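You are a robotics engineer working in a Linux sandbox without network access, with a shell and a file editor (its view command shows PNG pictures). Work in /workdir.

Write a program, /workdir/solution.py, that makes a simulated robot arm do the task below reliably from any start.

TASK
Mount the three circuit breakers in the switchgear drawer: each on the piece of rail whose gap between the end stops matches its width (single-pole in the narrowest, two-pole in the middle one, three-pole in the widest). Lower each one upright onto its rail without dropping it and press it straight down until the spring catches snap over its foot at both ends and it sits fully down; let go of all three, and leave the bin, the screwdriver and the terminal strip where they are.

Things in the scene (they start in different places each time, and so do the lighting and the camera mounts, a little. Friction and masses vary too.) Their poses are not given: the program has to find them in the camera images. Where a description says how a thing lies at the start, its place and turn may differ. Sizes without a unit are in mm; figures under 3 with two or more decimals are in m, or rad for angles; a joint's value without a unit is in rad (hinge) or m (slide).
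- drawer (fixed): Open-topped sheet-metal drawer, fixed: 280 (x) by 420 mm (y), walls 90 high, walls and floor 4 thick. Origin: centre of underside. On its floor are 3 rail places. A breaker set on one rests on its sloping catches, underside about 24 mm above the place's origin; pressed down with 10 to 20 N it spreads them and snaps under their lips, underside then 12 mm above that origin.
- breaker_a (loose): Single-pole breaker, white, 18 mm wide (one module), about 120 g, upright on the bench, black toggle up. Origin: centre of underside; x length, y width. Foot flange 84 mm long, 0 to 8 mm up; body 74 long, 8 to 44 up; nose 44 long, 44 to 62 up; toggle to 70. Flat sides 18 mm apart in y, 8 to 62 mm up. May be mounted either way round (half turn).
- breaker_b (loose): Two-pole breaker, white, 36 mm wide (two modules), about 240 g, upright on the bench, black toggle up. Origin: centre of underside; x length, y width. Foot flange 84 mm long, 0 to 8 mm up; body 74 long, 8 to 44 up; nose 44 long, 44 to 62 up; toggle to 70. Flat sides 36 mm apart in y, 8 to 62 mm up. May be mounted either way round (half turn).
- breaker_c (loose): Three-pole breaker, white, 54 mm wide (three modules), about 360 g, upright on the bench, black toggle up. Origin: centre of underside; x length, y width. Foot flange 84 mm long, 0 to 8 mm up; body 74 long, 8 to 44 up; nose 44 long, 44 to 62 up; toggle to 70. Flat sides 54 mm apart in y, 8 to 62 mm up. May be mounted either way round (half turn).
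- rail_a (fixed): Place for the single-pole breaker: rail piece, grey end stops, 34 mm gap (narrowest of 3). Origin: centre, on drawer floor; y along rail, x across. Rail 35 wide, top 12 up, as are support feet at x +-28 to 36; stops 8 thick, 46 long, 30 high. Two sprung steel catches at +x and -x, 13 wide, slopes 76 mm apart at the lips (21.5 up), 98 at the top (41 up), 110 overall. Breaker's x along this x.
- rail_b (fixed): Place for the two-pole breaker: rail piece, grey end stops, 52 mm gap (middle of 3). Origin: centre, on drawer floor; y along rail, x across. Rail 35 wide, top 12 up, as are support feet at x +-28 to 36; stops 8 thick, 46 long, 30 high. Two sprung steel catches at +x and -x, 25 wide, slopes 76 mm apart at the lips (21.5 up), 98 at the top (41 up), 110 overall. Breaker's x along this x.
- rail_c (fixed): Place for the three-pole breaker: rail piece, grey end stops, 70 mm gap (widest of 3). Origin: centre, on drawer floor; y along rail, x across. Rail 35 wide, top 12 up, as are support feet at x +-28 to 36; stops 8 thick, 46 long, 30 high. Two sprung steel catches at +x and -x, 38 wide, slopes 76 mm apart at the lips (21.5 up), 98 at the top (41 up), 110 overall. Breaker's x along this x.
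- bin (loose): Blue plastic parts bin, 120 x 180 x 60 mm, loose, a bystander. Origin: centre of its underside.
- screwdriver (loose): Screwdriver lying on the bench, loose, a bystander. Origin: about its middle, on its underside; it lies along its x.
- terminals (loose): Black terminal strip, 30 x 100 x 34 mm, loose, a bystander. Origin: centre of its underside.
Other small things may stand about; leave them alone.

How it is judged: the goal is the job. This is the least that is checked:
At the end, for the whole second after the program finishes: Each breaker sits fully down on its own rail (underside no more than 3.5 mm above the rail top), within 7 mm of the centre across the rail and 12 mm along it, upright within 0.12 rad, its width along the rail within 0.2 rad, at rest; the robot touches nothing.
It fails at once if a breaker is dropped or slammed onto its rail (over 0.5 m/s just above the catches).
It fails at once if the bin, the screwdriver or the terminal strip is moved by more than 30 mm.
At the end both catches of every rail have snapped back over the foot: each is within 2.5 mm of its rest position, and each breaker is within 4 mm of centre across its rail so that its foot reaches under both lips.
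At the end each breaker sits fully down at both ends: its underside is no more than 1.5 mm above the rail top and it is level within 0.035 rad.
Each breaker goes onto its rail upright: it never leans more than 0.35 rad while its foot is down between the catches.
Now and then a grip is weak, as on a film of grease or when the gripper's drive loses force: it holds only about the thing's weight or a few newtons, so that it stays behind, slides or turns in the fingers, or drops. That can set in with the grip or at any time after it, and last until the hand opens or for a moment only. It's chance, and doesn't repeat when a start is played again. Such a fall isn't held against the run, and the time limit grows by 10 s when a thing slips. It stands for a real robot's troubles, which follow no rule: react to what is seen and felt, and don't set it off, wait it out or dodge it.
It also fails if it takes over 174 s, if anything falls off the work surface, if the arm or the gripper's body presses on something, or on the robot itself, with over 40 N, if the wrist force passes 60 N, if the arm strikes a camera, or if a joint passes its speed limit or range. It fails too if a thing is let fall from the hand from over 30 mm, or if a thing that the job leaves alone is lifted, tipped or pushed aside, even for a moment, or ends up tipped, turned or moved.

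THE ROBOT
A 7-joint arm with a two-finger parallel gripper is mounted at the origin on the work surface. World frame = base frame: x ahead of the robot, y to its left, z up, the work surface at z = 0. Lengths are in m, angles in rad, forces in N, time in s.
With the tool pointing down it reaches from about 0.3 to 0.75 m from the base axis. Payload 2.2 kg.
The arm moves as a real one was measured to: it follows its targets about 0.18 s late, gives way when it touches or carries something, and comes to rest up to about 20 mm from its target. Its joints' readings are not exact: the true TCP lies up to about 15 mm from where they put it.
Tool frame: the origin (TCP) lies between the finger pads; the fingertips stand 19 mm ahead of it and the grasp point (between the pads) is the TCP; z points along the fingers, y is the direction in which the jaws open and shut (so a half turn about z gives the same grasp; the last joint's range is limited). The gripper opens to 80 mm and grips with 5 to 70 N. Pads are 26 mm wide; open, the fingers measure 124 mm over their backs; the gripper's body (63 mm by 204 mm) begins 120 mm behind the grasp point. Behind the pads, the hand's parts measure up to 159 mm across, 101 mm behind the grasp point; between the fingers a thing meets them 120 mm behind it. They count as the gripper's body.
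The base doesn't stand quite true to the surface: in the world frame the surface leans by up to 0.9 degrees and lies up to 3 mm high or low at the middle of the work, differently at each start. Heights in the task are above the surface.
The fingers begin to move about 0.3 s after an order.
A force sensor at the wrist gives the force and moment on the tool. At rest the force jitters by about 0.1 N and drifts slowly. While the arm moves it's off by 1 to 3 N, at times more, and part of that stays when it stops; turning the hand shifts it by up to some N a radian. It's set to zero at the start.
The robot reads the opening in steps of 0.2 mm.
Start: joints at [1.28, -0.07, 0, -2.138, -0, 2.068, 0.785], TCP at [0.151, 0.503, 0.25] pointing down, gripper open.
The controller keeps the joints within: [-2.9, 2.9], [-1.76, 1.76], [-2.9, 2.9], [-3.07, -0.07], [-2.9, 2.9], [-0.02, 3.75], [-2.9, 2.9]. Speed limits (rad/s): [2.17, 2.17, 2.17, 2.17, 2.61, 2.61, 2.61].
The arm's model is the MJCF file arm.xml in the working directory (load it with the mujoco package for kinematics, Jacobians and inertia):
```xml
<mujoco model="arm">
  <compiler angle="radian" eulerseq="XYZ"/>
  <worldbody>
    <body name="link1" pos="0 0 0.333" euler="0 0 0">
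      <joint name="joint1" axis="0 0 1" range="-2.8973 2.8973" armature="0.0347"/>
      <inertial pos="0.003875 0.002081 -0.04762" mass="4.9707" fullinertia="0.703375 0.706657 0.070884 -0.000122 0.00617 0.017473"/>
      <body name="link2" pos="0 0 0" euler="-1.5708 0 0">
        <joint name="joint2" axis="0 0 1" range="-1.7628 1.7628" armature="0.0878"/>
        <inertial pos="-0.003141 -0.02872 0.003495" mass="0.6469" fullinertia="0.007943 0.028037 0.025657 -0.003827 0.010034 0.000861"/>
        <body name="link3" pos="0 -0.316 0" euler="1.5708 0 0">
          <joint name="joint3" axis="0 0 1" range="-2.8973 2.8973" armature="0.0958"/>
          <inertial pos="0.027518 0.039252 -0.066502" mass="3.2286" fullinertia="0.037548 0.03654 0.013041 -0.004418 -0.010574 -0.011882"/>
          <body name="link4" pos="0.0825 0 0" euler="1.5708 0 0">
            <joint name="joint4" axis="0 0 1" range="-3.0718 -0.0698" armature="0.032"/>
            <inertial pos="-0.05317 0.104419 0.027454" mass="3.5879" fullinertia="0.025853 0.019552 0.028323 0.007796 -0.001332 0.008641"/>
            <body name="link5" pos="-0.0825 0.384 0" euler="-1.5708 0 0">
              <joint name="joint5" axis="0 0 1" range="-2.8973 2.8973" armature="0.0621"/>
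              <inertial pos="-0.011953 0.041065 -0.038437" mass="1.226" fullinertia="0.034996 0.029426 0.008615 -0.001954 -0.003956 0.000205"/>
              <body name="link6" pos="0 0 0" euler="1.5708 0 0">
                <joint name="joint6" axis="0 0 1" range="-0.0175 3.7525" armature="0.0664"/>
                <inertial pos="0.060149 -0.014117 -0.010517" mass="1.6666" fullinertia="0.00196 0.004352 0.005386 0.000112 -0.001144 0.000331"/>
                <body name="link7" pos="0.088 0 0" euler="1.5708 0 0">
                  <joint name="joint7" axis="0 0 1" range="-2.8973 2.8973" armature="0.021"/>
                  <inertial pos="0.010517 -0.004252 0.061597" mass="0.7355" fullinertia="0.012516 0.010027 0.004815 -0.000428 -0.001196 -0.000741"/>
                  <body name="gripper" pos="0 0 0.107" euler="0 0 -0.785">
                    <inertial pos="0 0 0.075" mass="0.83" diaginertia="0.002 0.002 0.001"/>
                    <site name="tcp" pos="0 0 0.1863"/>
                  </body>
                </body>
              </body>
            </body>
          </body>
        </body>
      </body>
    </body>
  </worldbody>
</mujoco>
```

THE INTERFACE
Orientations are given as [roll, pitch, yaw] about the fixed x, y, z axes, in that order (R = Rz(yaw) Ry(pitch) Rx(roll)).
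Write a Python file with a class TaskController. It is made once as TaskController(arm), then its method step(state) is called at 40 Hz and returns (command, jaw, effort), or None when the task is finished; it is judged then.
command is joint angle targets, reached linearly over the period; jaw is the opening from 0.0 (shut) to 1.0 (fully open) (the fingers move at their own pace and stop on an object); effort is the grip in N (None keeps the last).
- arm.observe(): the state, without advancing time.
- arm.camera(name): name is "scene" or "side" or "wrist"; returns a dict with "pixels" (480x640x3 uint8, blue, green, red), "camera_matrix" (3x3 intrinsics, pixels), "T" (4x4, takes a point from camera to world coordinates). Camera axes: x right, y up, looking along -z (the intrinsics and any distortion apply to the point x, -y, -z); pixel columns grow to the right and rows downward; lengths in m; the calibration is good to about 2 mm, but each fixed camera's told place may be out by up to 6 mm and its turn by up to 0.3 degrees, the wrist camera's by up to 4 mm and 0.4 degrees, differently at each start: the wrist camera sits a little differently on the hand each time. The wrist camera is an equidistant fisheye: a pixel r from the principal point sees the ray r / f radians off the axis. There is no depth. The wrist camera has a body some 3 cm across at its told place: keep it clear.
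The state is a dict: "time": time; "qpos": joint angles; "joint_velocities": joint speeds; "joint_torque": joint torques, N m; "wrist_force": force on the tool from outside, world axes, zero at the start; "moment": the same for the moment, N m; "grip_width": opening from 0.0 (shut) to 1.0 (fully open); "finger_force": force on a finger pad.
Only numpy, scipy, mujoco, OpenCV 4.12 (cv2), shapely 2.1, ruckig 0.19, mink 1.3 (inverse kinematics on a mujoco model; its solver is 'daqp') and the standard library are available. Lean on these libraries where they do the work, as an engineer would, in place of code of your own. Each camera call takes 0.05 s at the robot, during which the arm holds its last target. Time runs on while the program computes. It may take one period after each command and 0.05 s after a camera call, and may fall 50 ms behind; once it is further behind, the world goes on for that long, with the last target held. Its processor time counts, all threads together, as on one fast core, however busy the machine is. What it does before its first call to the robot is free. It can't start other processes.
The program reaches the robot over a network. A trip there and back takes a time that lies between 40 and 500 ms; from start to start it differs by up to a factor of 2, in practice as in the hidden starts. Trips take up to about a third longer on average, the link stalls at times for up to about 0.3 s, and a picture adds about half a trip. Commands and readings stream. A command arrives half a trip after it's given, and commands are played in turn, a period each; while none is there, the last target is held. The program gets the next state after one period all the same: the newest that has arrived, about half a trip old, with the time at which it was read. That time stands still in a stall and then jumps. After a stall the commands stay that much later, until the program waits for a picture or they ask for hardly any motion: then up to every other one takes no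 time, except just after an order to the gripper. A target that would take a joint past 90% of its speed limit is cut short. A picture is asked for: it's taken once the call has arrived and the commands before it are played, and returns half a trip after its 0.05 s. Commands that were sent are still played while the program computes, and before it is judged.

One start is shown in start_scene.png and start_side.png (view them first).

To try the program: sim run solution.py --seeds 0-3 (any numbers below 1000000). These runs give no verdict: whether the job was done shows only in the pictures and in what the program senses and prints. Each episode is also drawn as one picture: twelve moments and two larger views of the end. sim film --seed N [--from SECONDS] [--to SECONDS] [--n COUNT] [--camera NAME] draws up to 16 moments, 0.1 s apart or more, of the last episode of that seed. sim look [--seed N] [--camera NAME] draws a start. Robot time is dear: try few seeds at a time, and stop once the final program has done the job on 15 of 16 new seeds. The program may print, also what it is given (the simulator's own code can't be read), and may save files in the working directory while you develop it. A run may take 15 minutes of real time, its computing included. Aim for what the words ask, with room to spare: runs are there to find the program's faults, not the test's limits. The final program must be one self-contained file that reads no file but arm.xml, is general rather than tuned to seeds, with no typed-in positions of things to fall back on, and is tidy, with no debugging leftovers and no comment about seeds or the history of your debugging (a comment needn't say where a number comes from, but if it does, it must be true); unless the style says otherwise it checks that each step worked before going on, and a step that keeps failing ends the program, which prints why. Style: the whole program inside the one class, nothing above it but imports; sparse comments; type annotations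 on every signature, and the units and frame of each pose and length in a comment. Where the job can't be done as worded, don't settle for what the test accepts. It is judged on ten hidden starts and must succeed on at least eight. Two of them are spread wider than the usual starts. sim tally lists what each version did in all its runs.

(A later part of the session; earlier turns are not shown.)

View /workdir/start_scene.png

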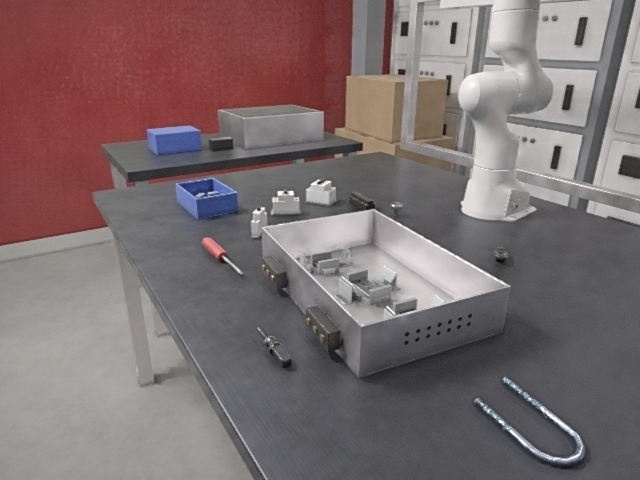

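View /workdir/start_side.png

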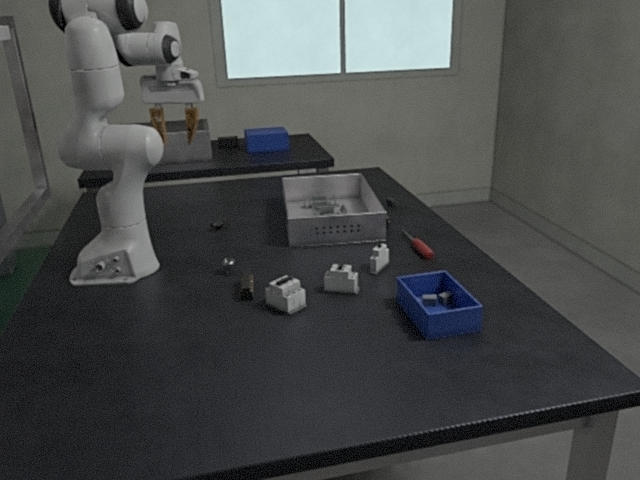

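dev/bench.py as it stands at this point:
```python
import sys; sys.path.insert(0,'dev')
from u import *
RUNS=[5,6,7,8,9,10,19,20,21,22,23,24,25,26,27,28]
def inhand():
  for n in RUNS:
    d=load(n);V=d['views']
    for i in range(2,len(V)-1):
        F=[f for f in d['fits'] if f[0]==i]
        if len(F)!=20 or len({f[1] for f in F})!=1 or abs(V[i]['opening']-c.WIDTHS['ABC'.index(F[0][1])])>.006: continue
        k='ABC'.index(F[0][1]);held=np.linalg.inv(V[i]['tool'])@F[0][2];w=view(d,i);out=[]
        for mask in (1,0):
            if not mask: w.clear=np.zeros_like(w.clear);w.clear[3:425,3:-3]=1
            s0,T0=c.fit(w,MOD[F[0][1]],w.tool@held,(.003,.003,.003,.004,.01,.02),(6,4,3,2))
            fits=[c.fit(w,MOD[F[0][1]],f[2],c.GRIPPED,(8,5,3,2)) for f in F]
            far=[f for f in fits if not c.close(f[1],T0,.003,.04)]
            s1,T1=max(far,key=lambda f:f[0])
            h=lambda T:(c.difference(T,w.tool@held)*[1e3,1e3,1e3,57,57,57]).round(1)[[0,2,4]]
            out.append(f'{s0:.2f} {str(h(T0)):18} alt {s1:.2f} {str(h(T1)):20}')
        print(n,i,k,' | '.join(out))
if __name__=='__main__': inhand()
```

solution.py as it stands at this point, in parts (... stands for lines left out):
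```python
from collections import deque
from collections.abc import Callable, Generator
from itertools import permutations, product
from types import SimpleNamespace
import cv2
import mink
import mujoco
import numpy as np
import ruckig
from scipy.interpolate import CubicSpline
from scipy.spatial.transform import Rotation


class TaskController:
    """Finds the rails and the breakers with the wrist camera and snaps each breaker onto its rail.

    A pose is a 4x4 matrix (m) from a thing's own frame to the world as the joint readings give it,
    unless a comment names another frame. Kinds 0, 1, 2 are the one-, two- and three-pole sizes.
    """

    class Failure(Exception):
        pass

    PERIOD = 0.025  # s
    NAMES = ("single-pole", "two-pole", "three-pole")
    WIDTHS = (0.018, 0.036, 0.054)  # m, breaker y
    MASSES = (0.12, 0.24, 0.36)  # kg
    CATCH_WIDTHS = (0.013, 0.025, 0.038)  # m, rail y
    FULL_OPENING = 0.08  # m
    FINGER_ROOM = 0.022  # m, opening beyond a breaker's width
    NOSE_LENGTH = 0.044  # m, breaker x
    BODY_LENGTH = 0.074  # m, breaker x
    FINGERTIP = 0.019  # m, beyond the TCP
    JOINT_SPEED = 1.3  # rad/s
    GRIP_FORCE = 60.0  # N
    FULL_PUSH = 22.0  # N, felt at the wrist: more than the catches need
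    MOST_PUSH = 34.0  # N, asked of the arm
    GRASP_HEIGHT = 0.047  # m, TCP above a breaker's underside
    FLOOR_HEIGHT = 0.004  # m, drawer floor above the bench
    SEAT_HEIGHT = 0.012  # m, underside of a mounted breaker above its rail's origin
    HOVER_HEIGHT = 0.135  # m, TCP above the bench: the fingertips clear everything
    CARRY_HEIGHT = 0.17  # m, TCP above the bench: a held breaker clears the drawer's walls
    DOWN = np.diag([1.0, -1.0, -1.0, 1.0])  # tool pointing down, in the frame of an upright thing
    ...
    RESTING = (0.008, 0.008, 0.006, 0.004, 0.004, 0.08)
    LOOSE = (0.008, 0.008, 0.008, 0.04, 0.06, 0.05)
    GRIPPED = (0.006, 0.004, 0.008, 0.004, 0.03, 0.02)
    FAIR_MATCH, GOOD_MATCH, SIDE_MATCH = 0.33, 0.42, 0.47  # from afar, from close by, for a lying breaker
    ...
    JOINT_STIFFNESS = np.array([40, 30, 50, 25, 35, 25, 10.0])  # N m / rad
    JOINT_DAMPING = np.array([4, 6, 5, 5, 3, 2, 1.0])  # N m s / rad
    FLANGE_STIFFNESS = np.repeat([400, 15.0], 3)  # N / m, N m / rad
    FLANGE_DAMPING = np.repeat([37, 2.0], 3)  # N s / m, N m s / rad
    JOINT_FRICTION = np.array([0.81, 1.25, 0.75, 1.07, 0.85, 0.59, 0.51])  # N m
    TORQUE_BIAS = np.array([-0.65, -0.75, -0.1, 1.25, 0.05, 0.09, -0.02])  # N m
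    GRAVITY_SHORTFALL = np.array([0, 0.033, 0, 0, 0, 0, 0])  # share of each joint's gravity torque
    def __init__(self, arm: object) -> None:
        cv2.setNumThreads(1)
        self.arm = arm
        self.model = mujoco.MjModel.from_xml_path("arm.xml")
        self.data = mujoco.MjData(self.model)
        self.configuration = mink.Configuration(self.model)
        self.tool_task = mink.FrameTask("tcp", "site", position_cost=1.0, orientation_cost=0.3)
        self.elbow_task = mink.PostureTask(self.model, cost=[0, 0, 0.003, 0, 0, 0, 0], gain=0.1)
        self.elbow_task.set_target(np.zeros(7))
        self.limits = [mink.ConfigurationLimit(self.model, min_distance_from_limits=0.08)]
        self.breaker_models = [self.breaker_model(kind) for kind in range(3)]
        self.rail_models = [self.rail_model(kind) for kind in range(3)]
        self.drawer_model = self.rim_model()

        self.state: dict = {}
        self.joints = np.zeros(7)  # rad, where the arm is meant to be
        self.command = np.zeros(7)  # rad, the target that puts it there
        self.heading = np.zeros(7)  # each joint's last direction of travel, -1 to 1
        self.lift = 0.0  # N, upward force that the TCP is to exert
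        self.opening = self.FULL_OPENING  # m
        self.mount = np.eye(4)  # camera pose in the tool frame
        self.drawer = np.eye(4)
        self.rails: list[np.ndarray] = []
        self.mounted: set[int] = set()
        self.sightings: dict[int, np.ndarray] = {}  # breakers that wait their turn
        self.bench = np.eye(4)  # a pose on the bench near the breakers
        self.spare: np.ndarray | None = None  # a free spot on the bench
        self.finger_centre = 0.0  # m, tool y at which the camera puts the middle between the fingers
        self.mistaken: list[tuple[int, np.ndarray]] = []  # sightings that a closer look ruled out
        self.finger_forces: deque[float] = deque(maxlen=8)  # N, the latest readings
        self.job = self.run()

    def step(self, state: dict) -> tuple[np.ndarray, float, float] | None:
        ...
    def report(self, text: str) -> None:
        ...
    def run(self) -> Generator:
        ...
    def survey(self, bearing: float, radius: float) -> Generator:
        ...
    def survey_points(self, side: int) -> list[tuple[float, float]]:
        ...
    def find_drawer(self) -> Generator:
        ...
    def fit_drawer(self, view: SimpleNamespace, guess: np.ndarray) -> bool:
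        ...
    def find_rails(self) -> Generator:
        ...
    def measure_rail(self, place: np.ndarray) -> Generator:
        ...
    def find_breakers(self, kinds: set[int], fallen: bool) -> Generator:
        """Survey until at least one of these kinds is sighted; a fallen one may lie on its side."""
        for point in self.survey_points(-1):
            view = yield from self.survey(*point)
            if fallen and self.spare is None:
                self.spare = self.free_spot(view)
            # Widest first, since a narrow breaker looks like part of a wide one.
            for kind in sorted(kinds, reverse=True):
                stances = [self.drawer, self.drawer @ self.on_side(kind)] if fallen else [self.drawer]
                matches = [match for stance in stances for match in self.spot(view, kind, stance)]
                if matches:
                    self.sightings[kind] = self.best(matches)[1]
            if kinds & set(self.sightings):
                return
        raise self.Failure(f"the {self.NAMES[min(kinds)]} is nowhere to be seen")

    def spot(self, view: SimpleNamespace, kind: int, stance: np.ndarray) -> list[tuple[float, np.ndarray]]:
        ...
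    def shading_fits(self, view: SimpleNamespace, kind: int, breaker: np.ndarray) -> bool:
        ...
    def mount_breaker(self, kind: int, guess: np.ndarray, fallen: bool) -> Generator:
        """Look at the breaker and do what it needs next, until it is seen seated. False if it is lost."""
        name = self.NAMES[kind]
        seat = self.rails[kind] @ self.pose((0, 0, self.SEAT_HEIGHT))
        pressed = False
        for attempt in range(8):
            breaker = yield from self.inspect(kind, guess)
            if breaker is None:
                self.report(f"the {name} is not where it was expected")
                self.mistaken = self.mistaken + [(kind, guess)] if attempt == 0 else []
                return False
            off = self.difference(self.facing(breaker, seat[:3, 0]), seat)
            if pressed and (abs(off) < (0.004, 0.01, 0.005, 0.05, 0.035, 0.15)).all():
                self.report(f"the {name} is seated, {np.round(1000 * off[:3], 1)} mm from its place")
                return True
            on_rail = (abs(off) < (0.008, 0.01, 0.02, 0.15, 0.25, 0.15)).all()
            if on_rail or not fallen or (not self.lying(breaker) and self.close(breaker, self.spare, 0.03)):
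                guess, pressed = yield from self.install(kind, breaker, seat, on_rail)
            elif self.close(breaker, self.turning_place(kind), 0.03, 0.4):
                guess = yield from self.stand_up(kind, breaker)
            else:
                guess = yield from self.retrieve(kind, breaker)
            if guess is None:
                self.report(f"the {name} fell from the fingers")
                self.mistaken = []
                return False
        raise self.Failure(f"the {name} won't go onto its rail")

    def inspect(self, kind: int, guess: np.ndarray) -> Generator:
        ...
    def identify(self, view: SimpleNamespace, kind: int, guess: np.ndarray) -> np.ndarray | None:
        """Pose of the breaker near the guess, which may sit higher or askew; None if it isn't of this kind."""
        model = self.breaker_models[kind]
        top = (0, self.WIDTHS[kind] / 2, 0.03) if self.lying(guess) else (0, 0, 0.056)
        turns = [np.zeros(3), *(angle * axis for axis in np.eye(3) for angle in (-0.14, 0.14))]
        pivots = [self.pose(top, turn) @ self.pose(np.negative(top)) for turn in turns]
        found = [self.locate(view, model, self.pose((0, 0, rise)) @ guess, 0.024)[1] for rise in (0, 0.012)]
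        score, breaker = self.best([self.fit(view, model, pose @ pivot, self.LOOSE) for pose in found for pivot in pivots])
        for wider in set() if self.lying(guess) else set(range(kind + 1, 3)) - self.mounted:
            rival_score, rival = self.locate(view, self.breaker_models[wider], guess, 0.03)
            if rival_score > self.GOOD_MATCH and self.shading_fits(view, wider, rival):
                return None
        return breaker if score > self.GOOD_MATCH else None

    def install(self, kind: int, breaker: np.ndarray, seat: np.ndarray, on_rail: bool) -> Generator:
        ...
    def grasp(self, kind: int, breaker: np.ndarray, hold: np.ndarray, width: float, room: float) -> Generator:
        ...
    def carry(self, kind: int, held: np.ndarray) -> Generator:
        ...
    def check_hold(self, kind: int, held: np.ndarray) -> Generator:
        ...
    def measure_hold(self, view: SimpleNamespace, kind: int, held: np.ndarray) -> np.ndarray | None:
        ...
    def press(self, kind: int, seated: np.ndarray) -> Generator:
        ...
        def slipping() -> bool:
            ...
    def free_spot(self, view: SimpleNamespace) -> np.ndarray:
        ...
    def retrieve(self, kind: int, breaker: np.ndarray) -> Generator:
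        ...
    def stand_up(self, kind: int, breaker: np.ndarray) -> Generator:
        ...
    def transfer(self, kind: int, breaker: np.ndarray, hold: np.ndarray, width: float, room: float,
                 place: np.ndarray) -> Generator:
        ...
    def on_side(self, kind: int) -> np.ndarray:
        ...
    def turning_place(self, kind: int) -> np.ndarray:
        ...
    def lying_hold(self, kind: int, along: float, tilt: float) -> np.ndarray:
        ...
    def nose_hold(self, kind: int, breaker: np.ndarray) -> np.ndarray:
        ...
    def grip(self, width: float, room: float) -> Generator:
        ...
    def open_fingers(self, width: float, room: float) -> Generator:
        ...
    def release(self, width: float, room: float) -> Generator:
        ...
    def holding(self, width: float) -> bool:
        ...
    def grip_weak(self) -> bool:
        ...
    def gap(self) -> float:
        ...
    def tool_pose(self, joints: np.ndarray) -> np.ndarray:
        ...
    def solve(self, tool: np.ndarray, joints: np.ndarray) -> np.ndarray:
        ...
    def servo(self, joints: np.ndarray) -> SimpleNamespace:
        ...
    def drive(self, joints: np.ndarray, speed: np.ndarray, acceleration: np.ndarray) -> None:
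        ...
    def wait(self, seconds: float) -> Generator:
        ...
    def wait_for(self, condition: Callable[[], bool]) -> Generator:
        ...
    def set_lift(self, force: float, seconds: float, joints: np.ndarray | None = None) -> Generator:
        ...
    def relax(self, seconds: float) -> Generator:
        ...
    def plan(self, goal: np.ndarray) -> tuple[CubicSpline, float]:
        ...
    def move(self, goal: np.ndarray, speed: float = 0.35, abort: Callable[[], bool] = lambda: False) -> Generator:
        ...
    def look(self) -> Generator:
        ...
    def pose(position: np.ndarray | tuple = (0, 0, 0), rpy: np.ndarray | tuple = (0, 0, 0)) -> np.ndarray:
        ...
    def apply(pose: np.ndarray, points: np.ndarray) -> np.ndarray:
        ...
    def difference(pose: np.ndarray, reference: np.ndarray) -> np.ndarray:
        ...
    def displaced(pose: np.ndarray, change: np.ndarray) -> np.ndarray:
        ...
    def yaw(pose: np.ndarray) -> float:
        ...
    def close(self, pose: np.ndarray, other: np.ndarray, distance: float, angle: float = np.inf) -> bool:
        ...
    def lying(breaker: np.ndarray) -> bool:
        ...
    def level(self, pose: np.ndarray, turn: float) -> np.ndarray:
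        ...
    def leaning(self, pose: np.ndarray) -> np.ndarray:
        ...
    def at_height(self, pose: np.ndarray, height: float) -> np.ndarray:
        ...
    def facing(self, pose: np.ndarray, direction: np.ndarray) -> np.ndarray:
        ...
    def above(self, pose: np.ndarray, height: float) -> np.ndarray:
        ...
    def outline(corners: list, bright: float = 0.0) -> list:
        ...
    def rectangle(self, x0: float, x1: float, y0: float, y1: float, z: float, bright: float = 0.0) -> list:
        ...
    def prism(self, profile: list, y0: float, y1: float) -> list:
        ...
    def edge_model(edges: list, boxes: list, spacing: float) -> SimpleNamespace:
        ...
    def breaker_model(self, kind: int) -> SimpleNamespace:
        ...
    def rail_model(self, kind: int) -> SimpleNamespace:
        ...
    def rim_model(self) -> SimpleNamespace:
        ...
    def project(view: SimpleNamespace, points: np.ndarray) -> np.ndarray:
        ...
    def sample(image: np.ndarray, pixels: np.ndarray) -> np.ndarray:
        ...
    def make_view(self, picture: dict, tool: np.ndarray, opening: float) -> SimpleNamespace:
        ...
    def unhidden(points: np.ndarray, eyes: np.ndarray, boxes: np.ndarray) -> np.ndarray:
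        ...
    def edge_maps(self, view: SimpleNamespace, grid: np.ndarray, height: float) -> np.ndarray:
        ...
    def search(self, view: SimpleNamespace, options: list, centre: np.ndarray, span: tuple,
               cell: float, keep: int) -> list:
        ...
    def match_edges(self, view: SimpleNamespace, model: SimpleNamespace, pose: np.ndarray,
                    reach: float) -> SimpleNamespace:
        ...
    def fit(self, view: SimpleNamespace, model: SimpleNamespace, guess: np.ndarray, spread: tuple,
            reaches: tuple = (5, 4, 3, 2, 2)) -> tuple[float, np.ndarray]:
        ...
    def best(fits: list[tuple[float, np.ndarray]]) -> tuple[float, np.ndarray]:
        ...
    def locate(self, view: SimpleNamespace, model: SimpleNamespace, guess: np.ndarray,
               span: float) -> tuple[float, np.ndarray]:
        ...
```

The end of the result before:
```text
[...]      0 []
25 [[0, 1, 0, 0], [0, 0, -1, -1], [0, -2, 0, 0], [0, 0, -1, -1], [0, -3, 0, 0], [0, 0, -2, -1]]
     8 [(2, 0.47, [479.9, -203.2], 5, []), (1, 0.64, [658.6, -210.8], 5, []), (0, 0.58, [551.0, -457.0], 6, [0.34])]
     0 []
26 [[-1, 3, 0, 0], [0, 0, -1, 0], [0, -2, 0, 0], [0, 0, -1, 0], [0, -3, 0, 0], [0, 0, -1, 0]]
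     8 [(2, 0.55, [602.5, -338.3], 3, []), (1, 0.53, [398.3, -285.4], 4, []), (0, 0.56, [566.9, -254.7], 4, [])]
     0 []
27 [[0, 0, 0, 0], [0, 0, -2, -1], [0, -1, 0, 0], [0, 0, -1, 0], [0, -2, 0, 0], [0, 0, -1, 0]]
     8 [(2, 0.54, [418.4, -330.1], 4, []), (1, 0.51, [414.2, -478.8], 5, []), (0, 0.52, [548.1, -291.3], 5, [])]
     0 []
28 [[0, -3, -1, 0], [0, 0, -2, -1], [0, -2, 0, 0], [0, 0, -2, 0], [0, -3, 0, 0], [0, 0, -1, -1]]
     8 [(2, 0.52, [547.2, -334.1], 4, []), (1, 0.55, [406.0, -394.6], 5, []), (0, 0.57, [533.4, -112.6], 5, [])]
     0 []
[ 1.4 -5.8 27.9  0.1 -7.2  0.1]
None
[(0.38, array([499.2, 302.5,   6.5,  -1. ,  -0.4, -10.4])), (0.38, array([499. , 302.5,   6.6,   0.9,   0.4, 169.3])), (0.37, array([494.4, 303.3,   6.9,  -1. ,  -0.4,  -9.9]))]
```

```bash
cd /workdir; python - <<'EOF'
s=open('solution.py').read()
def rep(a,b):
    global s
    assert a in s,a
    s=s.replace(a,b)
rep('''            if fallen and self.spare is None:
                self.spare = self.free_spot(view)
''','''            self.bench_view = self.bench_view or view
''')
rep('''                stances = [self.drawer, self.drawer @ self.on_side(kind)] if fallen else [self.drawer]
                matches = [match for stance in stances for match in self.spot(view, kind, stance)]
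''','''                stances = [np.eye(4), self.pose((0, 0, 0.024)), self.on_side(kind)] if fallen else [np.eye(4)]
                matches = [match for stance in stances for match in self.spot(view, kind, self.drawer @ stance)]
''')
rep("a fallen one may lie on its side.","a fallen one may be on a rail or on its side.")
rep("for rise in (0, 0.012)]","for rise in (0, 0.014)]")
rep('''            if on_rail or not fallen or (not self.lying(breaker) and self.close(breaker, self.spare, 0.03)):
''','''            # One that has fallen, or can't be got hold of, may have too little room at its sides.
            hemmed_in = not on_rail and (fallen or attempt > 2)
            if hemmed_in and self.spare is None:
                self.spare = self.free_spot(self.bench_view)
            if not hemmed_in or (not self.lying(breaker) and self.close(breaker, self.spare, 0.03)):
''')
rep("        self.spare: np.ndarray","        self.bench_view: SimpleNamespace | None = None\n        self.spare: np.ndarray")
rep("MOST_PUSH = 34.0","MOST_PUSH = 38.0")
rep("self.rails: list[np.ndarray] = []","self.rails: tuple[np.ndarray, ...] = ()")
rep('''    A pose is a 4x4 matrix (m) from a thing's own frame to the world as the joint readings give it,
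    unless a comment names another frame. Kinds 0, 1, 2 are the one-, two- and three-pole sizes.
''','''    Lengths are in m and angles in rad. A pose is a 4x4 matrix from a thing's own frame to the world (as the
    joint readings give it) unless a comment names another frame. Kinds 0, 1, 2 are the one-, two- and
    three-pole sizes. A match is the share of a model's edges found in a picture. Steps that take time are
    generators, which yield once per control period.
''')
open('solution.py','w').write(s)
EOF
sed -n '440,$p' solution.py; awk 'length>120{print NR": "length}' solution.py; python - <<'EOF'
import sys; sys.path.insert(0,'dev')
from bench import *
import shapely
for n in RUNS:
    d=load(n);w=view(d,8);c.sightings={}
    for k in (2,1,0): c.sightings[k]=c.best(c.spot(w,k,c.drawer))[1]
    box=lambda T,x,y:shapely.Polygon(c.apply(T,np.array([(x,y,0),(-x,y,0),(-x,-y,0),(x,-y,0)]))[:,:2])
    D=box(c.drawer,.14,.21);B={k:box(T,.042,c.WIDTHS[k]/2) for k,T in c.sightings.items()}
    F={k:box(T,.013,c.WIDTHS[k]/2+.011+.013) for k,T in c.sightings.items()}
    print(n,show(c.drawer)[[0,1,5]],'finger-wall',round(min(f.distance(D) for f in F.values())*1e3),'finger-breaker',round(min(F[k].distance(B[j]) for k in F for j in B if j!=k)*1e3),'r',[round(np.hypot(*T[:2,3]),2) for T in c.sightings.values()],'lift',round(min(l[4] for l in d['log']),1),[(c.difference(r,c.drawer)*[1e3,1e3,1,1,1,57])[[0,1,5]].round().tolist() for r in d['rails']])
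for r in (.3,.74,.76,.78):
    c.joints=np.array([0,0,0,-2,0,2,.785])
    try:
        for z in (.135,.047,.18): p,l=c.plan(c.pose((r,0,z))@c.DOWN);c.joints=p(1.)
        print(r,c.joints)
    except c.Failure as e: print(r,e)
EOF
```

```text

    def stand_up(self, kind: int, breaker: np.ndarray) -> Generator:
        """Turn a lying breaker upright, the hand leaning away from the drawer to take it and to set it down."""
        self.report(f"standing the {self.NAMES[kind]} up")
        hold = self.lying_hold(kind, 0.025, 0.7)
        return (yield from self.transfer(kind, breaker, hold, self.BODY_LENGTH, 0.006, self.spare))

    def transfer(self, kind: int, breaker: np.ndarray, hold: np.ndarray, width: float, room: float,
                 place: np.ndarray) -> Generator:
        """Grasp a breaker and set it down at the pose place. Returns where it should now be, None if it fell."""
        held = yield from self.grasp(kind, breaker, hold, width, room)
        if held is not None:
            goal = place @ np.linalg.inv(self.leaning(self.tool_pose(self.joints) @ held)) @ self.tool_pose(self.joints)
            yield from self.set_lift(9.81 * self.MASSES[kind], 0.1)
            aloft = [self.at_height(tool, self.CARRY_HEIGHT) for tool in (self.tool_pose(self.joints), goal)]
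            near, touching = (self.pose((0, 0, height)) @ goal for height in (0.015, -0.008))
            for tool, speed in ((aloft[0], 0.25), (aloft[1], 0.35), (near, 0.3), (touching, 0.04)):
                if self.holding(width):
                    yield from self.move(tool, speed)
            yield from self.look()
            yield from self.relax(0.2)
            breaker = place if self.holding(width) else None
        yield from self.release(width, room)
        return breaker

    def on_side(self, kind: int) -> np.ndarray:
        """Pose of a breaker lying on its side, y up, relative to one standing at the same spot."""
        return self.pose((0, 0.035, self.WIDTHS[kind] / 2), (np.pi / 2, 0, 0))

    def turning_place(self, kind: int) -> np.ndarray:
        """The breaker lying at the free spot with its toggle away from the drawer."""
        return self.spare @ self.pose(rpy=(0, 0, np.pi)) @ self.on_side(kind)

    def lying_hold(self, kind: int, along: float, tilt: float) -> np.ndarray:
        """Tool pose in a lying breaker's frame: jaws along x, fingertips at z = along (m) and just into
        the bench, the hand leaning towards the toggle by tilt (rad)."""
        tip = (0, 0.013 * np.sin(tilt) - self.WIDTHS[kind] / 2 - 0.005, along)
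        return (self.pose(tip, (0, -np.pi / 2, np.pi / 2)) @ self.pose(rpy=(0, -tilt, 0))
                @ self.pose((0, 0, -self.FINGERTIP)))

    def nose_hold(self, kind: int, breaker: np.ndarray) -> np.ndarray:
        """Tool pose in the breaker's frame, pointing down with the jaws on the ends of its nose."""
        if self.lying(breaker):
            hold = self.lying_hold(kind, 0.06, 0.0)
        else:
            hold = self.pose((0, 0, 0.046 + self.FINGERTIP), (0, 0, np.pi / 2)) @ self.DOWN
        tool = breaker @ hold
        last_joint = np.pi / 4 + np.arctan2(tool[1, 3], tool[0, 3]) - self.yaw(tool)
        return hold if np.cos(last_joint) > np.cos(2.65) else hold @ self.pose(rpy=(0, 0, np.pi))

    # ---- Fingers

    def grip(self, width: float, room: float) -> Generator:
        """Close the fingers on this width (m), anew if the grip is felt to be weak. Returns whether it holds."""
        for _ in range(3):
            self.opening = 0.0
            yield from self.wait_for(lambda: self.gap() < width + 0.002)
            yield from self.wait(0.4)
            if not (self.holding(width) and self.grip_weak()):
                return self.holding(width)
            self.report("the grip is weak: gripping again")
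            yield from self.open_fingers(width, room)
        return False

    def open_fingers(self, width: float, room: float) -> Generator:
        """Open the fingers to width + room (m)."""
        self.opening = width + room
        if not (yield from self.wait_for(lambda: self.gap() > width + 0.6 * room)):
            raise self.Failure("the fingers don't open")

    def release(self, width: float, room: float) -> Generator:
        """Open the fingers to width + room (m), unless they are shut on nothing, and draw them away."""
        yield from self.set_lift(0.0, 0.1)
        if self.gap() > 0.008:
            yield from self.open_fingers(width, room)
        tool = self.tool_pose(self.joints)
        if tool[2, 2] > -0.9:
            tool = tool @ self.pose((0, 0, -0.05))
            yield from self.move(tool, 0.15)
        if tool[2, 3] < self.at_height(tool, self.HOVER_HEIGHT)[2, 3]:
            yield from self.move(self.at_height(tool, self.HOVER_HEIGHT), 0.2)

    def holding(self, width: float) -> bool:
        """Whether the fingers are closed on this width (m); the pads give by a few mm."""
        return -0.008 < self.gap() - width < 0.003

    def grip_weak(self) -> bool:
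        return max(self.finger_forces) < 0.5 * self.GRIP_FORCE

    def gap(self) -> float:
        """Measured opening of the fingers, in m."""
        return self.state["grip_width"] * self.FULL_OPENING

    # ---- Motion

    def tool_pose(self, joints: np.ndarray) -> np.ndarray:
        self.data.qpos[:] = joints
        mujoco.mj_kinematics(self.model, self.data)
        pose = np.eye(4)
        pose[:3, :3], pose[:3, 3] = self.data.site_xmat[0].reshape(3, 3), self.data.site_xpos[0]
        return pose

    def solve(self, tool: np.ndarray, joints: np.ndarray) -> np.ndarray:
        """Joint angles (rad) for a tool pose close to that of the given ones."""
        self.configuration.update(joints)
        self.tool_task.set_target(mink.SE3.from_matrix(tool))
        for _ in range(3):
            change = mink.solve_ik(self.configuration, [self.tool_task, self.elbow_task], 1.0, "daqp",
                                   damping=1e-6, limits=self.limits)
            self.configuration.integrate_inplace(change, 1.0)
        return self.configuration.q

    def servo(self, joints: np.ndarray) -> SimpleNamespace:
        """The servo's stiffness and damping, and the steady torque it must give, at these joint angles."""
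        self.data.qpos[:] = joints
        mujoco.mj_forward(self.model, self.data)
        flange, tcp = np.zeros((6, 7)), np.zeros((3, 7))
        mujoco.mj_jacBody(self.model, self.data, flange[:3], flange[3:], self.model.body("gripper").id)
        mujoco.mj_jacSite(self.model, self.data, tcp, None, 0)
        return SimpleNamespace(
            stiffness=np.diag(self.JOINT_STIFFNESS) + flange.T * self.FLANGE_STIFFNESS @ flange,
            damping=np.diag(self.JOINT_DAMPING) + flange.T * self.FLANGE_DAMPING @ flange,
            torque=self.TORQUE_BIAS + self.GRAVITY_SHORTFALL * self.data.qfrc_bias + tcp[2] * self.lift)

    def drive(self, joints: np.ndarray, speed: np.ndarray, acceleration: np.ndarray) -> None:
        """Lead the target by as much as makes the servo overcome friction, damping, inertia and load."""
        self.heading = np.clip(self.heading + np.clip(speed * self.PERIOD / 4e-4, -0.5, 0.5), -1, 1)
        self.joints = joints
        servo, inertial = self.servo(joints), np.zeros(7)
        mujoco.mj_mulM(self.model, self.data, inertial, acceleration)
        torque = servo.torque + self.JOINT_FRICTION * self.heading + servo.damping @ speed + inertial
        self.command = joints + np.linalg.solve(servo.stiffness, torque)

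    def wait(self, seconds: float) -> Generator:
        for _ in range(round(seconds / self.PERIOD)):
            self.drive(self.joints, np.zeros(7), np.zeros(7))
            yield

    def wait_for(self, condition: Callable[[], bool]) -> Generator:
        """Returns whether the condition came true within 3 s."""
        for _ in range(round(3 / self.PERIOD)):
            if condition():
                return True
            yield from self.wait(self.PERIOD)
        return False

    def set_lift(self, force: float, seconds: float, joints: np.ndarray | None = None) -> Generator:
        """Blend to a new upward force (N) and, if given, to new joint angles (rad)."""
        count = round(seconds / self.PERIOD)
        path = np.linspace(self.joints, self.joints if joints is None else joints, count + 1)
        for self.lift, self.joints in zip(np.linspace(self.lift, force, count + 1)[1:], path[1:]):
            yield from self.wait(self.PERIOD)

    def relax(self, seconds: float) -> Generator:
        """Stop pushing: take the place where the arm has come to rest as its target."""
        yield from self.set_lift(0.0, seconds, np.array(self.state["qpos"]))

    def plan(self, goal: np.ndarray) -> tuple[CubicSpline, float]:
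        """Joint angles (rad) along a straight path to a tool pose, from 0 to 1, and its length (m)."""
        start = self.tool_pose(self.joints)
        shift = goal[:3, 3] - start[:3, 3]
        swing = np.arctan2(goal[1, 3], goal[0, 3]) - np.arctan2(start[1, 3], start[0, 3])
        # Turn the way that keeps the last joint in range.
        turn = self.yaw(goal) - self.yaw(start)
        turn += 2 * np.pi * np.round((self.joints[6] + swing - turn) / (2 * np.pi))
        tilt = self.difference(goal, self.pose(rpy=(0, 0, turn)) @ start) * (0, 0, 0, 1, 1, 1)
        # Turning one radian counts as travelling 0.28 m.
        length = max(np.linalg.norm(shift), 0.28 * np.hypot(turn, np.linalg.norm(tilt)), 1e-4)
        shares = np.linspace(0, 1, 3 + int(length / 0.03))
        path = [self.joints]
        for share in shares[1:]:
            tool = self.pose(rpy=(0, 0, share * turn)) @ self.displaced(start, share * tilt)
            tool[:3, 3] = start[:3, 3] + share * shift
            path.append(self.solve(tool, path[-1]))
        if not self.close(self.tool_pose(path[-1]), goal, 0.005, 0.05):
            raise self.Failure(f"the point {goal[:3, 3].round(2)} is out of reach")
        return CubicSpline(shares, path), length

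    def move(self, goal: np.ndarray, speed: float = 0.35, abort: Callable[[], bool] = lambda: False) -> Generator:
        """Take the tool in a straight line to a pose, at up to speed (m/s)."""
        path, length = self.plan(goal)
        steepest = max(abs(path(path.x, 1)).max(), 1e-4)
        request, profile = ruckig.InputParameter(1), ruckig.Trajectory(1)
        request.current_position, request.target_position = [0.0], [1.0]
        request.max_velocity = [min(speed / length, self.JOINT_SPEED / steepest)]
        request.max_acceleration, request.max_jerk = [0.8 / length], [3.0 / length]
        ruckig.Ruckig(1).calculate(request, profile)
        for time in np.arange(self.PERIOD, profile.duration + self.PERIOD, self.PERIOD):
            if abort():
                return
            (share,), (rate,), (gain,) = profile.at_time(min(time, profile.duration))
            self.drive(path(share), path(share, 1) * rate, path(share, 1) * gain + path(share, 2) * rate ** 2)
            yield

    def look(self) -> Generator:
        """Come to rest and take a picture; this also brings the state up to date with the commands."""
        yield from self.wait(0.15)
        picture = self.arm.camera("wrist")
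        self.state = self.arm.observe()
        return self.make_view(picture, picture["T"] @ np.linalg.inv(self.mount), self.gap())

    # ---- Geometry

    @staticmethod
    def pose(position: np.ndarray | tuple = (0, 0, 0), rpy: np.ndarray | tuple = (0, 0, 0)) -> np.ndarray:
        matrix = np.eye(4)
        matrix[:3, :3], matrix[:3, 3] = Rotation.from_euler("xyz", rpy).as_matrix(), position
        return matrix

    @staticmethod
    def apply(pose: np.ndarray, points: np.ndarray) -> np.ndarray:
        return points @ pose[:3, :3].T + pose[:3, 3]

    @staticmethod
    def difference(pose: np.ndarray, reference: np.ndarray) -> np.ndarray:
        """Shift (m) and rotation vector (rad) of a pose, in the reference's frame."""
        relative = np.linalg.inv(reference) @ pose
        return np.r_[relative[:3, 3], Rotation.from_matrix(relative[:3, :3]).as_rotvec()]

    @staticmethod
    def displaced(pose: np.ndarray, change: np.ndarray) -> np.ndarray:
        """The inverse of difference: change is in m and rad, in the pose's own frame."""
        relative = np.eye(4)
        relative[:3, :3], relative[:3, 3] = Rotation.from_rotvec(change[3:]).as_matrix(), change[:3]
        return pose @ relative

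    @staticmethod
    def yaw(pose: np.ndarray) -> float:
        return float(np.arctan2(pose[1, 0], pose[0, 0]))

    def close(self, pose: np.ndarray, other: np.ndarray, distance: float, angle: float = np.inf) -> bool:
        """Whether two poses are within a distance (m) and an angle (rad) of each other."""
        off = self.difference(pose, other)
        return np.linalg.norm(off[:3]) < distance and np.linalg.norm(off[3:]) < angle

    @staticmethod
    def lying(breaker: np.ndarray) -> bool:
        return breaker[2, 1] > 0.7

    def level(self, pose: np.ndarray, turn: float) -> np.ndarray:
        """A level pose on the world's z axis, with this pose's height and stance, and its yaw plus turn (rad)."""
        return self.pose((0, 0, pose[2, 3]), (np.pi / 2 * self.lying(pose), 0, self.yaw(pose) + turn))

    def leaning(self, pose: np.ndarray) -> np.ndarray:
        """The same place, stance and yaw, square to the bench."""
        leaning = self.drawer @ self.level(pose, -self.yaw(self.drawer))
        leaning[:3, 3] = pose[:3, 3]
        return leaning

    def at_height(self, pose: np.ndarray, height: float) -> np.ndarray:
        """The pose moved straight up or down to a height (m) above the bench."""
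        return self.pose(self.drawer[:3, 2] * (height - self.difference(pose, self.drawer)[2])) @ pose

    def facing(self, pose: np.ndarray, direction: np.ndarray) -> np.ndarray:
        """The pose or its half turn about its own z, whichever has its x along a world direction."""
        return pose if pose[:2, 0] @ direction[:2] > 0 else pose @ self.pose(rpy=(0, 0, np.pi))

    def above(self, pose: np.ndarray, height: float) -> np.ndarray:
        """Tool pose pointing down at a thing, with the TCP at a height (m) over its origin."""
        return pose @ self.pose((0, 0, height)) @ self.DOWN

    # ---- Edge models. Outlines and boxes are given in mm in the thing's frame; the models hold m.

    @staticmethod
    def outline(corners: list, bright: float = 0.0) -> list:
        """Edges of a flat polygon; bright is +1 if its inside is the brighter side, -1 if the darker."""
        corners = np.array(corners, float)
        following = np.roll(corners, -1, axis=0)
        normal = np.cross(corners, following).sum(axis=0)
        inward = np.cross(normal, following - corners)
        inward /= np.linalg.norm(inward, axis=1, keepdims=True)
        return list(zip(corners, following, bright * inward))

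    def rectangle(self, x0: float, x1: float, y0: float, y1: float, z: float, bright: float = 0.0) -> list:
        return self.outline([(x0, y0, z), (x1, y0, z), (x1, y1, z), (x0, y1, z)], bright)

    def prism(self, profile: list, y0: float, y1: float) -> list:
        """Edges of an (x, z) profile drawn out along y."""
< truncated lines 279-301 >
...es += self.prism([(-4, 62), (4, 62), (4, 70), (-4, 70)], -toggle, toggle)
        for y in np.arange(9 - half, half, 18):
            edges += self.rectangle(-10, 10, y - 5.5, y + 5.5, 62, -1)
            for x in (-29.5, 29.5):
                turns = np.arange(8) * np.pi / 4
                edges += self.outline([(x + 4.9 * np.cos(a), y + 4.9 * np.sin(a), 44) for a in turns], -1)
        boxes = [[(-x, -y, z0), (x, y, z1)] for x, y, z0, z1 in
                 ((42, half - 1, 0, 8), (37, half, 8, 44), (22, half, 8, 62), (4, toggle, 8, 70))]
        return self.edge_model(edges, boxes, 3.0)

    def rail_model(self, kind: int) -> SimpleNamespace:
        gap, catch = 500 * self.WIDTHS[kind] + 8, 500 * self.CATCH_WIDTHS[kind]
        edges = self.rectangle(-17.5, 17.5, -gap - 4, gap + 4, 12)
        boxes = [[(-17.5, -gap, 0), (17.5, gap, 12)]]
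        slots = (2, 4, 5)[kind]
        for y in 18 * (np.arange(slots) - (slots - 1) / 2):
            edges += self.rectangle(-2.6, 2.6, y - 5.5, y + 5.5, 12, -1)
        for side in (-1, 1):
            y0, y1 = sorted((side * gap, side * (gap + 8)))
            edges += self.prism([(-23, 0), (23, 0), (23, 30), (-23, 30)], y0, y1)
            boxes.append([(-23, y0, 0), (23, y1, 30)])
            edges += self.rectangle(side * 28, side * 36, -catch, catch, 12)
            edges += self.outline([(side * 38, -catch, 21.5), (side * 49, -catch, 41),
                                   (side * 49, catch, 41), (side * 38, catch, 21.5)])
        return self.edge_model(edges, boxes, 2.5)

    def rim_model(self) -> SimpleNamespace:
        edges = self.rectangle(-140, 140, -210, 210, 90, 1) + self.rectangle(-136, 136, -206, 206, 90, -1)
        return self.edge_model(edges, [], 10.0)

    # ---- Pictures

    @staticmethod
    def project(view: SimpleNamespace, points: np.ndarray) -> np.ndarray:
        """World points (m) to fisheye pixels (column, row)."""
        rays = (points - view.camera[:3, 3]) @ view.camera[:3, :3] * (1, -1, -1)
        radius = np.hypot(rays[..., 0], rays[..., 1]) + 1e-9
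        scale = view.intrinsics[0, 0] * np.arctan2(radius, rays[..., 2]) / radius
        return rays[..., :2] * scale[..., None] + view.intrinsics[:2, 2]

    @staticmethod
    def sample(image: np.ndarray, pixels: np.ndarray) -> np.ndarray:
        return cv2.remap(image, pixels.astype(np.float32), None, cv2.INTER_LINEAR)

    def make_view(self, picture: dict, tool: np.ndarray, opening: float) -> SimpleNamespace:
        """Grey picture, its gradient and the part of it clear of the hand; opening is in m."""
        grey = cv2.cvtColor(picture["pixels"], cv2.COLOR_BGR2GRAY).astype(np.float32)
        smooth = cv2.GaussianBlur(grey, (0, 0), 0.7)
        gradient = np.dstack([cv2.Scharr(smooth, -1, 1, 0), cv2.Scharr(smooth, -1, 0, 1)]) / 32
        view = SimpleNamespace(grey=smooth, gradient=gradient, tool=tool, camera=np.array(picture["T"]),
                               intrinsics=np.array(picture["camera_matrix"]))
        clear = np.zeros(grey.shape, np.uint8)
        clear[3:425, 3:-3] = 1
        for side in (-1, 1):
            finger = [(x, side * (opening / 2 + y), z) for z, reach, back in
                      ((0.023, 0.011, 0.004), (-0.04, 0.016, 0.019), (-0.101, 0.020, 0.034), (-0.12, 0.016, 0.034))
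                      for x in (-reach, reach) for y in (-0.002, back)]
            pixels = self.project(view, self.apply(tool, np.array(finger)))
            cv2.fillConvexPoly(clear, cv2.convexHull(pixels.astype(np.int32)), 0)
        view.clear = clear
        return view

    @staticmethod
    def unhidden(points: np.ndarray, eyes: np.ndarray, boxes: np.ndarray) -> np.ndarray:
        """Which points can be seen from the eye past the boxes; all in one frame, in m."""
        rays = (eyes - points + 1e-9)[:, None]
        low = (boxes[:, 0] + 2e-4 - points[:, None]) / rays
        high = (boxes[:, 1] - 2e-4 - points[:, None]) / rays
        enter, leave = np.minimum(low, high).max(axis=2), np.maximum(low, high).min(axis=2)
        return ~((leave > enter) & (leave > 0)).any(axis=1)

    def edge_maps(self, view: SimpleNamespace, grid: np.ndarray, height: float) -> np.ndarray:
        """Edge strength (0 to 16) for 16 directions on a world (x, y) grid at a height, in m."""
        pixels = self.project(view, np.dstack([grid, np.full(grid.shape[:2], height)]))
        pitch = np.linalg.norm(np.diff(pixels[len(grid) // 2], axis=0), axis=1).max()
        flat = self.sample(cv2.GaussianBlur(view.grey, (0, 0), 0.3 * pitch), pixels)
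        clear = cv2.erode(self.sample(view.clear, pixels), None)
        size, angle = cv2.cartToPolar(cv2.Scharr(flat, -1, 0, 1) / 32, cv2.Scharr(flat, -1, 1, 0) / 32)
        strength = (16 * size ** 2 / (size ** 2 + 36)).astype(np.uint8) * clear
        sector = angle * np.float32(8 / np.pi)
        maps = [np.where(abs((sector - k + 8) % 16 - 8) < 0.9, strength, 0) for k in range(16)]
        return np.array([np.where(clear, cv2.dilate(m, None), 4) for m in maps], np.uint8)

    def search(self, view: SimpleNamespace, options: list, centre: np.ndarray, span: tuple,
               cell: float, keep: int) -> list:
        """Slide each (model, pose) option over centre +- span (world x, y in m), matching the edges that
        lie level and show from above. Returns, for each option, its best (score, pose) matches."""
        templates = []
        for model, pose in options:
            above = model.points + pose[2, :3]
            tangents = model.tangents @ pose[:3, :3].T
            points = self.apply(pose, model.points)
            outward = np.c_[points[:, :2] - pose[:2, 3], np.zeros(len(points))] @ pose[:3, :3]
            chosen = (abs(tangents[:, 2]) < 0.1) & self.unhidden(
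                model.points - 0.02 * outward + 1e-3 * pose[2, :3], above, model.boxes)
            points, tangents = points[chosen], tangents[chosen]
            bright = model.bright[chosen] @ pose[:3, :3].T
            signed = np.linalg.norm(bright[:, :2], axis=1) > 0.5
            angle = np.where(signed, np.arctan2(bright[:, 1], bright[:, 0]), np.arctan2(tangents[:, 0], -tangents[:, 1]))
            templates.append((np.round(points[:, :2] / cell).astype(int), np.round(points[:, 2], 3),
                              np.round(angle * 8 / np.pi).astype(int) % 16, signed))
        margin = max(abs(t[0]).max() for t in templates)
        nx, ny = (int(s / cell) for s in span)
        axes = [centre[i] + cell * np.arange(-n - margin, n + margin + 1) for i, n in enumerate((nx, ny))]
        grid = np.dstack(np.meshgrid(*axes, indexing="ij"))
        maps, found = {}, []
        for (model, pose), template in zip(options, templates):
            total = np.zeros((2 * nx + 1, 2 * ny + 1), np.uint16)
            for (i, j), height, sector, signed in zip(*template):
                if height not in maps:
                    one_way = self.edge_maps(view, grid, height)
                    maps[height] = (np.maximum(one_way, np.roll(one_way, 8, axis=0)), one_way)
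                total += maps[height][int(signed)][sector, margin + i:margin + i + 2 * nx + 1, margin + j:margin + j + 2 * ny + 1]
            scores = cv2.GaussianBlur(total.astype(np.float32), (3, 3), 0) / (16 * len(template[1]))
            for _ in range(keep):
                _, score, _, (j, i) = cv2.minMaxLoc(scores)
                placed = pose.copy()
                placed[:2, 3] += grid[margin + i, margin + j]
                found.append((score, placed))
                cv2.circle(scores, (j, i), int(0.04 / cell), 0, -1)
        return sorted(found, key=lambda match: -match[0])

    def match_edges(self, view: SimpleNamespace, model: SimpleNamespace, pose: np.ndarray,
                    reach: float) -> SimpleNamespace:
        """For each model point in sight, the offset (pixels) of the picture's edge along the normal."""
        eye = self.apply(np.linalg.inv(pose), view.camera[:3, 3])
        pixels = self.project(view, self.apply(pose, model.points))
        seen = self.unhidden(model.points, eye, model.boxes) & (self.sample(view.clear, pixels[None])[0] > 0)
        points, pixels = model.points[seen], pixels[seen]
        if len(points) < 20:
            return None
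        moved = lambda shift: (self.project(view, self.apply(pose, points + 1e-4 * shift)) - pixels) / 1e-4
        axes = np.stack([moved(axis) for axis in np.eye(3)], axis=2)
        along = np.einsum("nij,nj->ni", axes, model.tangents[seen])
        along /= np.linalg.norm(along, axis=1, keepdims=True) + 1e-9
        normals = along[:, ::-1] * (1, -1)
        slopes = np.einsum("ni,nij->nj", normals, axes)
        sign = np.sign(np.einsum("nj,nj->n", slopes, model.bright[seen]))[:, None]
        offsets = np.arange(-reach - 0.5, reach + 0.75, 0.5)
        line = pixels[:, None] + offsets[:, None] * normals[:, None]
        gradient = sum(self.sample(view.gradient, line + k * along[:, None]) for k in (-1, 0, 1)) / 3
        across = np.einsum("nki,ni->nk", gradient, normals)
        across = np.where(sign == 0, abs(across), across * sign)
        skew = abs(np.einsum("nki,ni->nk", gradient, along))
        left, middle, right = across[:, :-2], across[:, 1:-1], across[:, 2:]
        peak = (middle >= left) & (middle > right) & (middle > 1.5 * skew[:, 1:-1])
        strength = peak * middle ** 2 / (middle ** 2 + 12)
        best = np.arange(len(points)), np.argmax(strength * np.exp(-(offsets[1:-1] / reach) ** 2), axis=1)
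        between = 0.25 * (left - right)[best] / np.minimum((left - 2 * middle + right)[best], -1e-6)
        return SimpleNamespace(offsets=offsets[1:-1][best[1]] + np.clip(between, -0.25, 0.25), weights=strength[best],
                               jacobian=np.c_[slopes, np.cross(points, slopes)], pixels=pixels, normals=normals)

    def fit(self, view: SimpleNamespace, model: SimpleNamespace, guess: np.ndarray, spread: tuple,
            reaches: tuple = (5, 4, 3, 2, 2)) -> tuple[float, np.ndarray]:
        """Refine a pose. spread is the guess's uncertainty along and about its axes, the upward one last
        (m, rad); reaches are in pixels. Returns the share of the model's edges that are found, and the pose."""
        pose, prior = guess, 1 / np.square(spread)
        if self.lying(guess):
            prior = prior[[0, 2, 1, 3, 5, 4]]
        for reach in reaches:
            edges = self.match_edges(view, model, pose, reach)
            if edges is None:
                return 0.0, guess
            drift, step = self.difference(pose, guess), np.zeros(6)
            for scale in (0.8 * reach, 0.5 * reach, 0.3 * reach, 0.3 * reach):
                misses = edges.offsets - edges.jacobian @ step
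                weighted = edges.jacobian.T * edges.weights / (1 + (misses / scale) ** 2) ** 2
                step = np.linalg.solve(weighted @ edges.jacobian + np.diag(prior), weighted @ edges.offsets - prior * drift)
            pose = self.displaced(pose, step)
        return float(np.mean(edges.weights * np.exp(-misses ** 2))), pose

    @staticmethod
    def best(fits: list[tuple[float, np.ndarray]]) -> tuple[float, np.ndarray]:
        return max(fits, key=lambda fit: fit[0])

    def locate(self, view: SimpleNamespace, model: SimpleNamespace, guess: np.ndarray,
               span: float) -> tuple[float, np.ndarray]:
        """Find a thing that stands within span (m) of the guess. Returns the match and the pose."""
        options = [(model, self.level(guess, turn)) for turn in (-0.08, 0, 0.08)]
        _, found = self.search(view, options, guess[:2, 3], (span, span), 0.001, 1)[0]
        return self.fit(view, model, self.leaning(found), self.RESTING)
237: 123
240: 127
297: 123
838: 121
852: 130
907: 124
5 [510.8 224.1  -4.2] finger-wall 96 finger-breaker 101 r [np.float64(0.5), np.float64(0.46), np.float64(0.64)] lift -20.8 [[-37.0, 11.0, -4.0], [-36.0, -122.0, -2.0], [-9.0, 136.0, 3.0]]
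6 [477.8 217.4  -7.4] finger-wall 104 finger-breaker 37 r [np.float64(0.65), np.float64(0.62), np.float64(0.61)] lift -8.1 [[2.0, -124.0, -2.0], [-8.0, 133.0, 0.0], [22.0, 4.0, -1.0]]
7 [476.2 218.7   1.1] finger-wall 218 finger-breaker 84 r [np.float64(0.69), np.float64(0.63), np.float64(0.55)] lift -24.0 [[-8.0, 131.0, -3.0], [13.0, -1.0, 1.0], [-32.0, -123.0, 5.0]]
8 [456.2 156.   -7.5] finger-wall 43 finger-breaker 43 r [np.float64(0.65), np.float64(0.58), np.float64(0.69)] lift -26.1 [[-20.0, 7.0, -4.0], [-8.0, 133.0, -3.0], [3.0, -119.0, 2.0]]
9 [591.3 189.3  -4.9] finger-wall 103 finger-breaker 32 r [np.float64(0.53), np.float64(0.64), np.float64(0.6)] lift -24.6 [[-20.0, 130.0, 3.0], [18.0, 4.0, -2.0], [-18.0, -117.0, 1.0]]
10 [561.6 222.   -2.5] finger-wall 169 finger-breaker 73 r [np.float64(0.71), np.float64(0.64), np.float64(0.63)] lift -28.5 [[8.0, -1.0, -1.0], [-38.0, 136.0, 4.0], [30.0, -121.0, 3.0]]
19 [478.  212.    4.5] finger-wall 167 finger-breaker 58 r [np.float64(0.65), np.float64(0.51), np.float64(0.65)] lift -26.1 [[-31.0, 6.0, -1.0], [-25.0, 129.0, -2.0], [-16.0, -612.0, 50.0]]
20 [507.8 182.2   4.5] finger-wall 132 finger-breaker 19 r [np.float64(0.69), np.float64(0.57), np.float64(0.65)] lift -26.4 [[11.0, -116.0, 5.0], [-37.0, 6.0, -3.0], [-18.0, -619.0, 75.0]]
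21 [548.1 112.   -7.1] finger-wall 108 finger-breaker 16 r [np.float64(0.64), np.float64(0.71), np.float64(0.68)] lift -25.2 [[-33.0, 131.0, -2.0], [8.0, -116.0, -1.0], [13.0, 5.0, -1.0]]
22 [591.6 231.2   2.4] finger-wall 218 finger-breaker 56 r [np.float64(0.5), np.float64(0.61), np.float64(0.66)] lift -26.8 [[-35.0, 6.0, 4.0], [-7.0, -115.0, -4.0], [-5.0, 129.0, 3.0]]
23 [629.9 166.9   0. ] finger-wall 194 finger-breaker 24 r [np.float64(0.59), np.float64(0.48), np.float64(0.66)] lift -26.1 [[11.0, 4.0, 4.0], [-16.0, 126.0, -2.0], [-9.0, -126.0, 3.0]]
24 [452.5 188.1  -7.4] finger-wall 42 finger-breaker 53 r [np.float64(0.59), np.float64(0.61), np.float64(0.59)] lift -20.1 [[30.0, 127.0, -3.0], [28.0, 6.0, 2.0], [5.0, -116.0, 2.0]]
25 [550.3 208.3   3.1] finger-wall 172 finger-breaker 83 r [np.float64(0.52), np.float64(0.69), np.float64(0.72)] lift -28.2 [[30.0, 131.0, -2.0], [19.0, -121.0, -1.0], [1.0, 1.0, -2.0]]
26 [493.  211.8  -0. ] finger-wall 223 finger-breaker 13 r [np.float64(0.69), np.float64(0.49), np.float64(0.62)] lift -27.6 [[-1.0, -122.0, -3.0], [13.0, 7.0, -0.0], [28.0, 123.0, 1.0]]
27 [520.6  45.5  -2.5] finger-wall 91 finger-breaker 66 r [np.float64(0.53), np.float64(0.63), np.float64(0.62)] lift -27.1 [[-29.0, 1.0, 2.0], [-12.0, 134.0, 4.0], [-38.0, -125.0, 1.0]]
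28 [593.5 189.4  -3.2] finger-wall 71 finger-breaker 84 r [np.float64(0.64), np.float64(0.57), np.float64(0.55)] lift -29.7 [[25.0, -117.0, -3.0], [22.0, 136.0, -3.0], [-19.0, 12.0, -1.0]]
0.3 [ 0.24   -0.757  -0.2598 -2.9046 -0.213   2.154   0.9527]
0.74 [ 0.      0.6802  0.     -1.2388 -0.      1.919   0.785 ]
0.76 [ 0.      0.7759  0.     -1.0766 -0.      1.8524  0.785 ]
0.78 [ 0.      0.9041  0.     -0.8535 -0.      1.7576  0.785 ]
```

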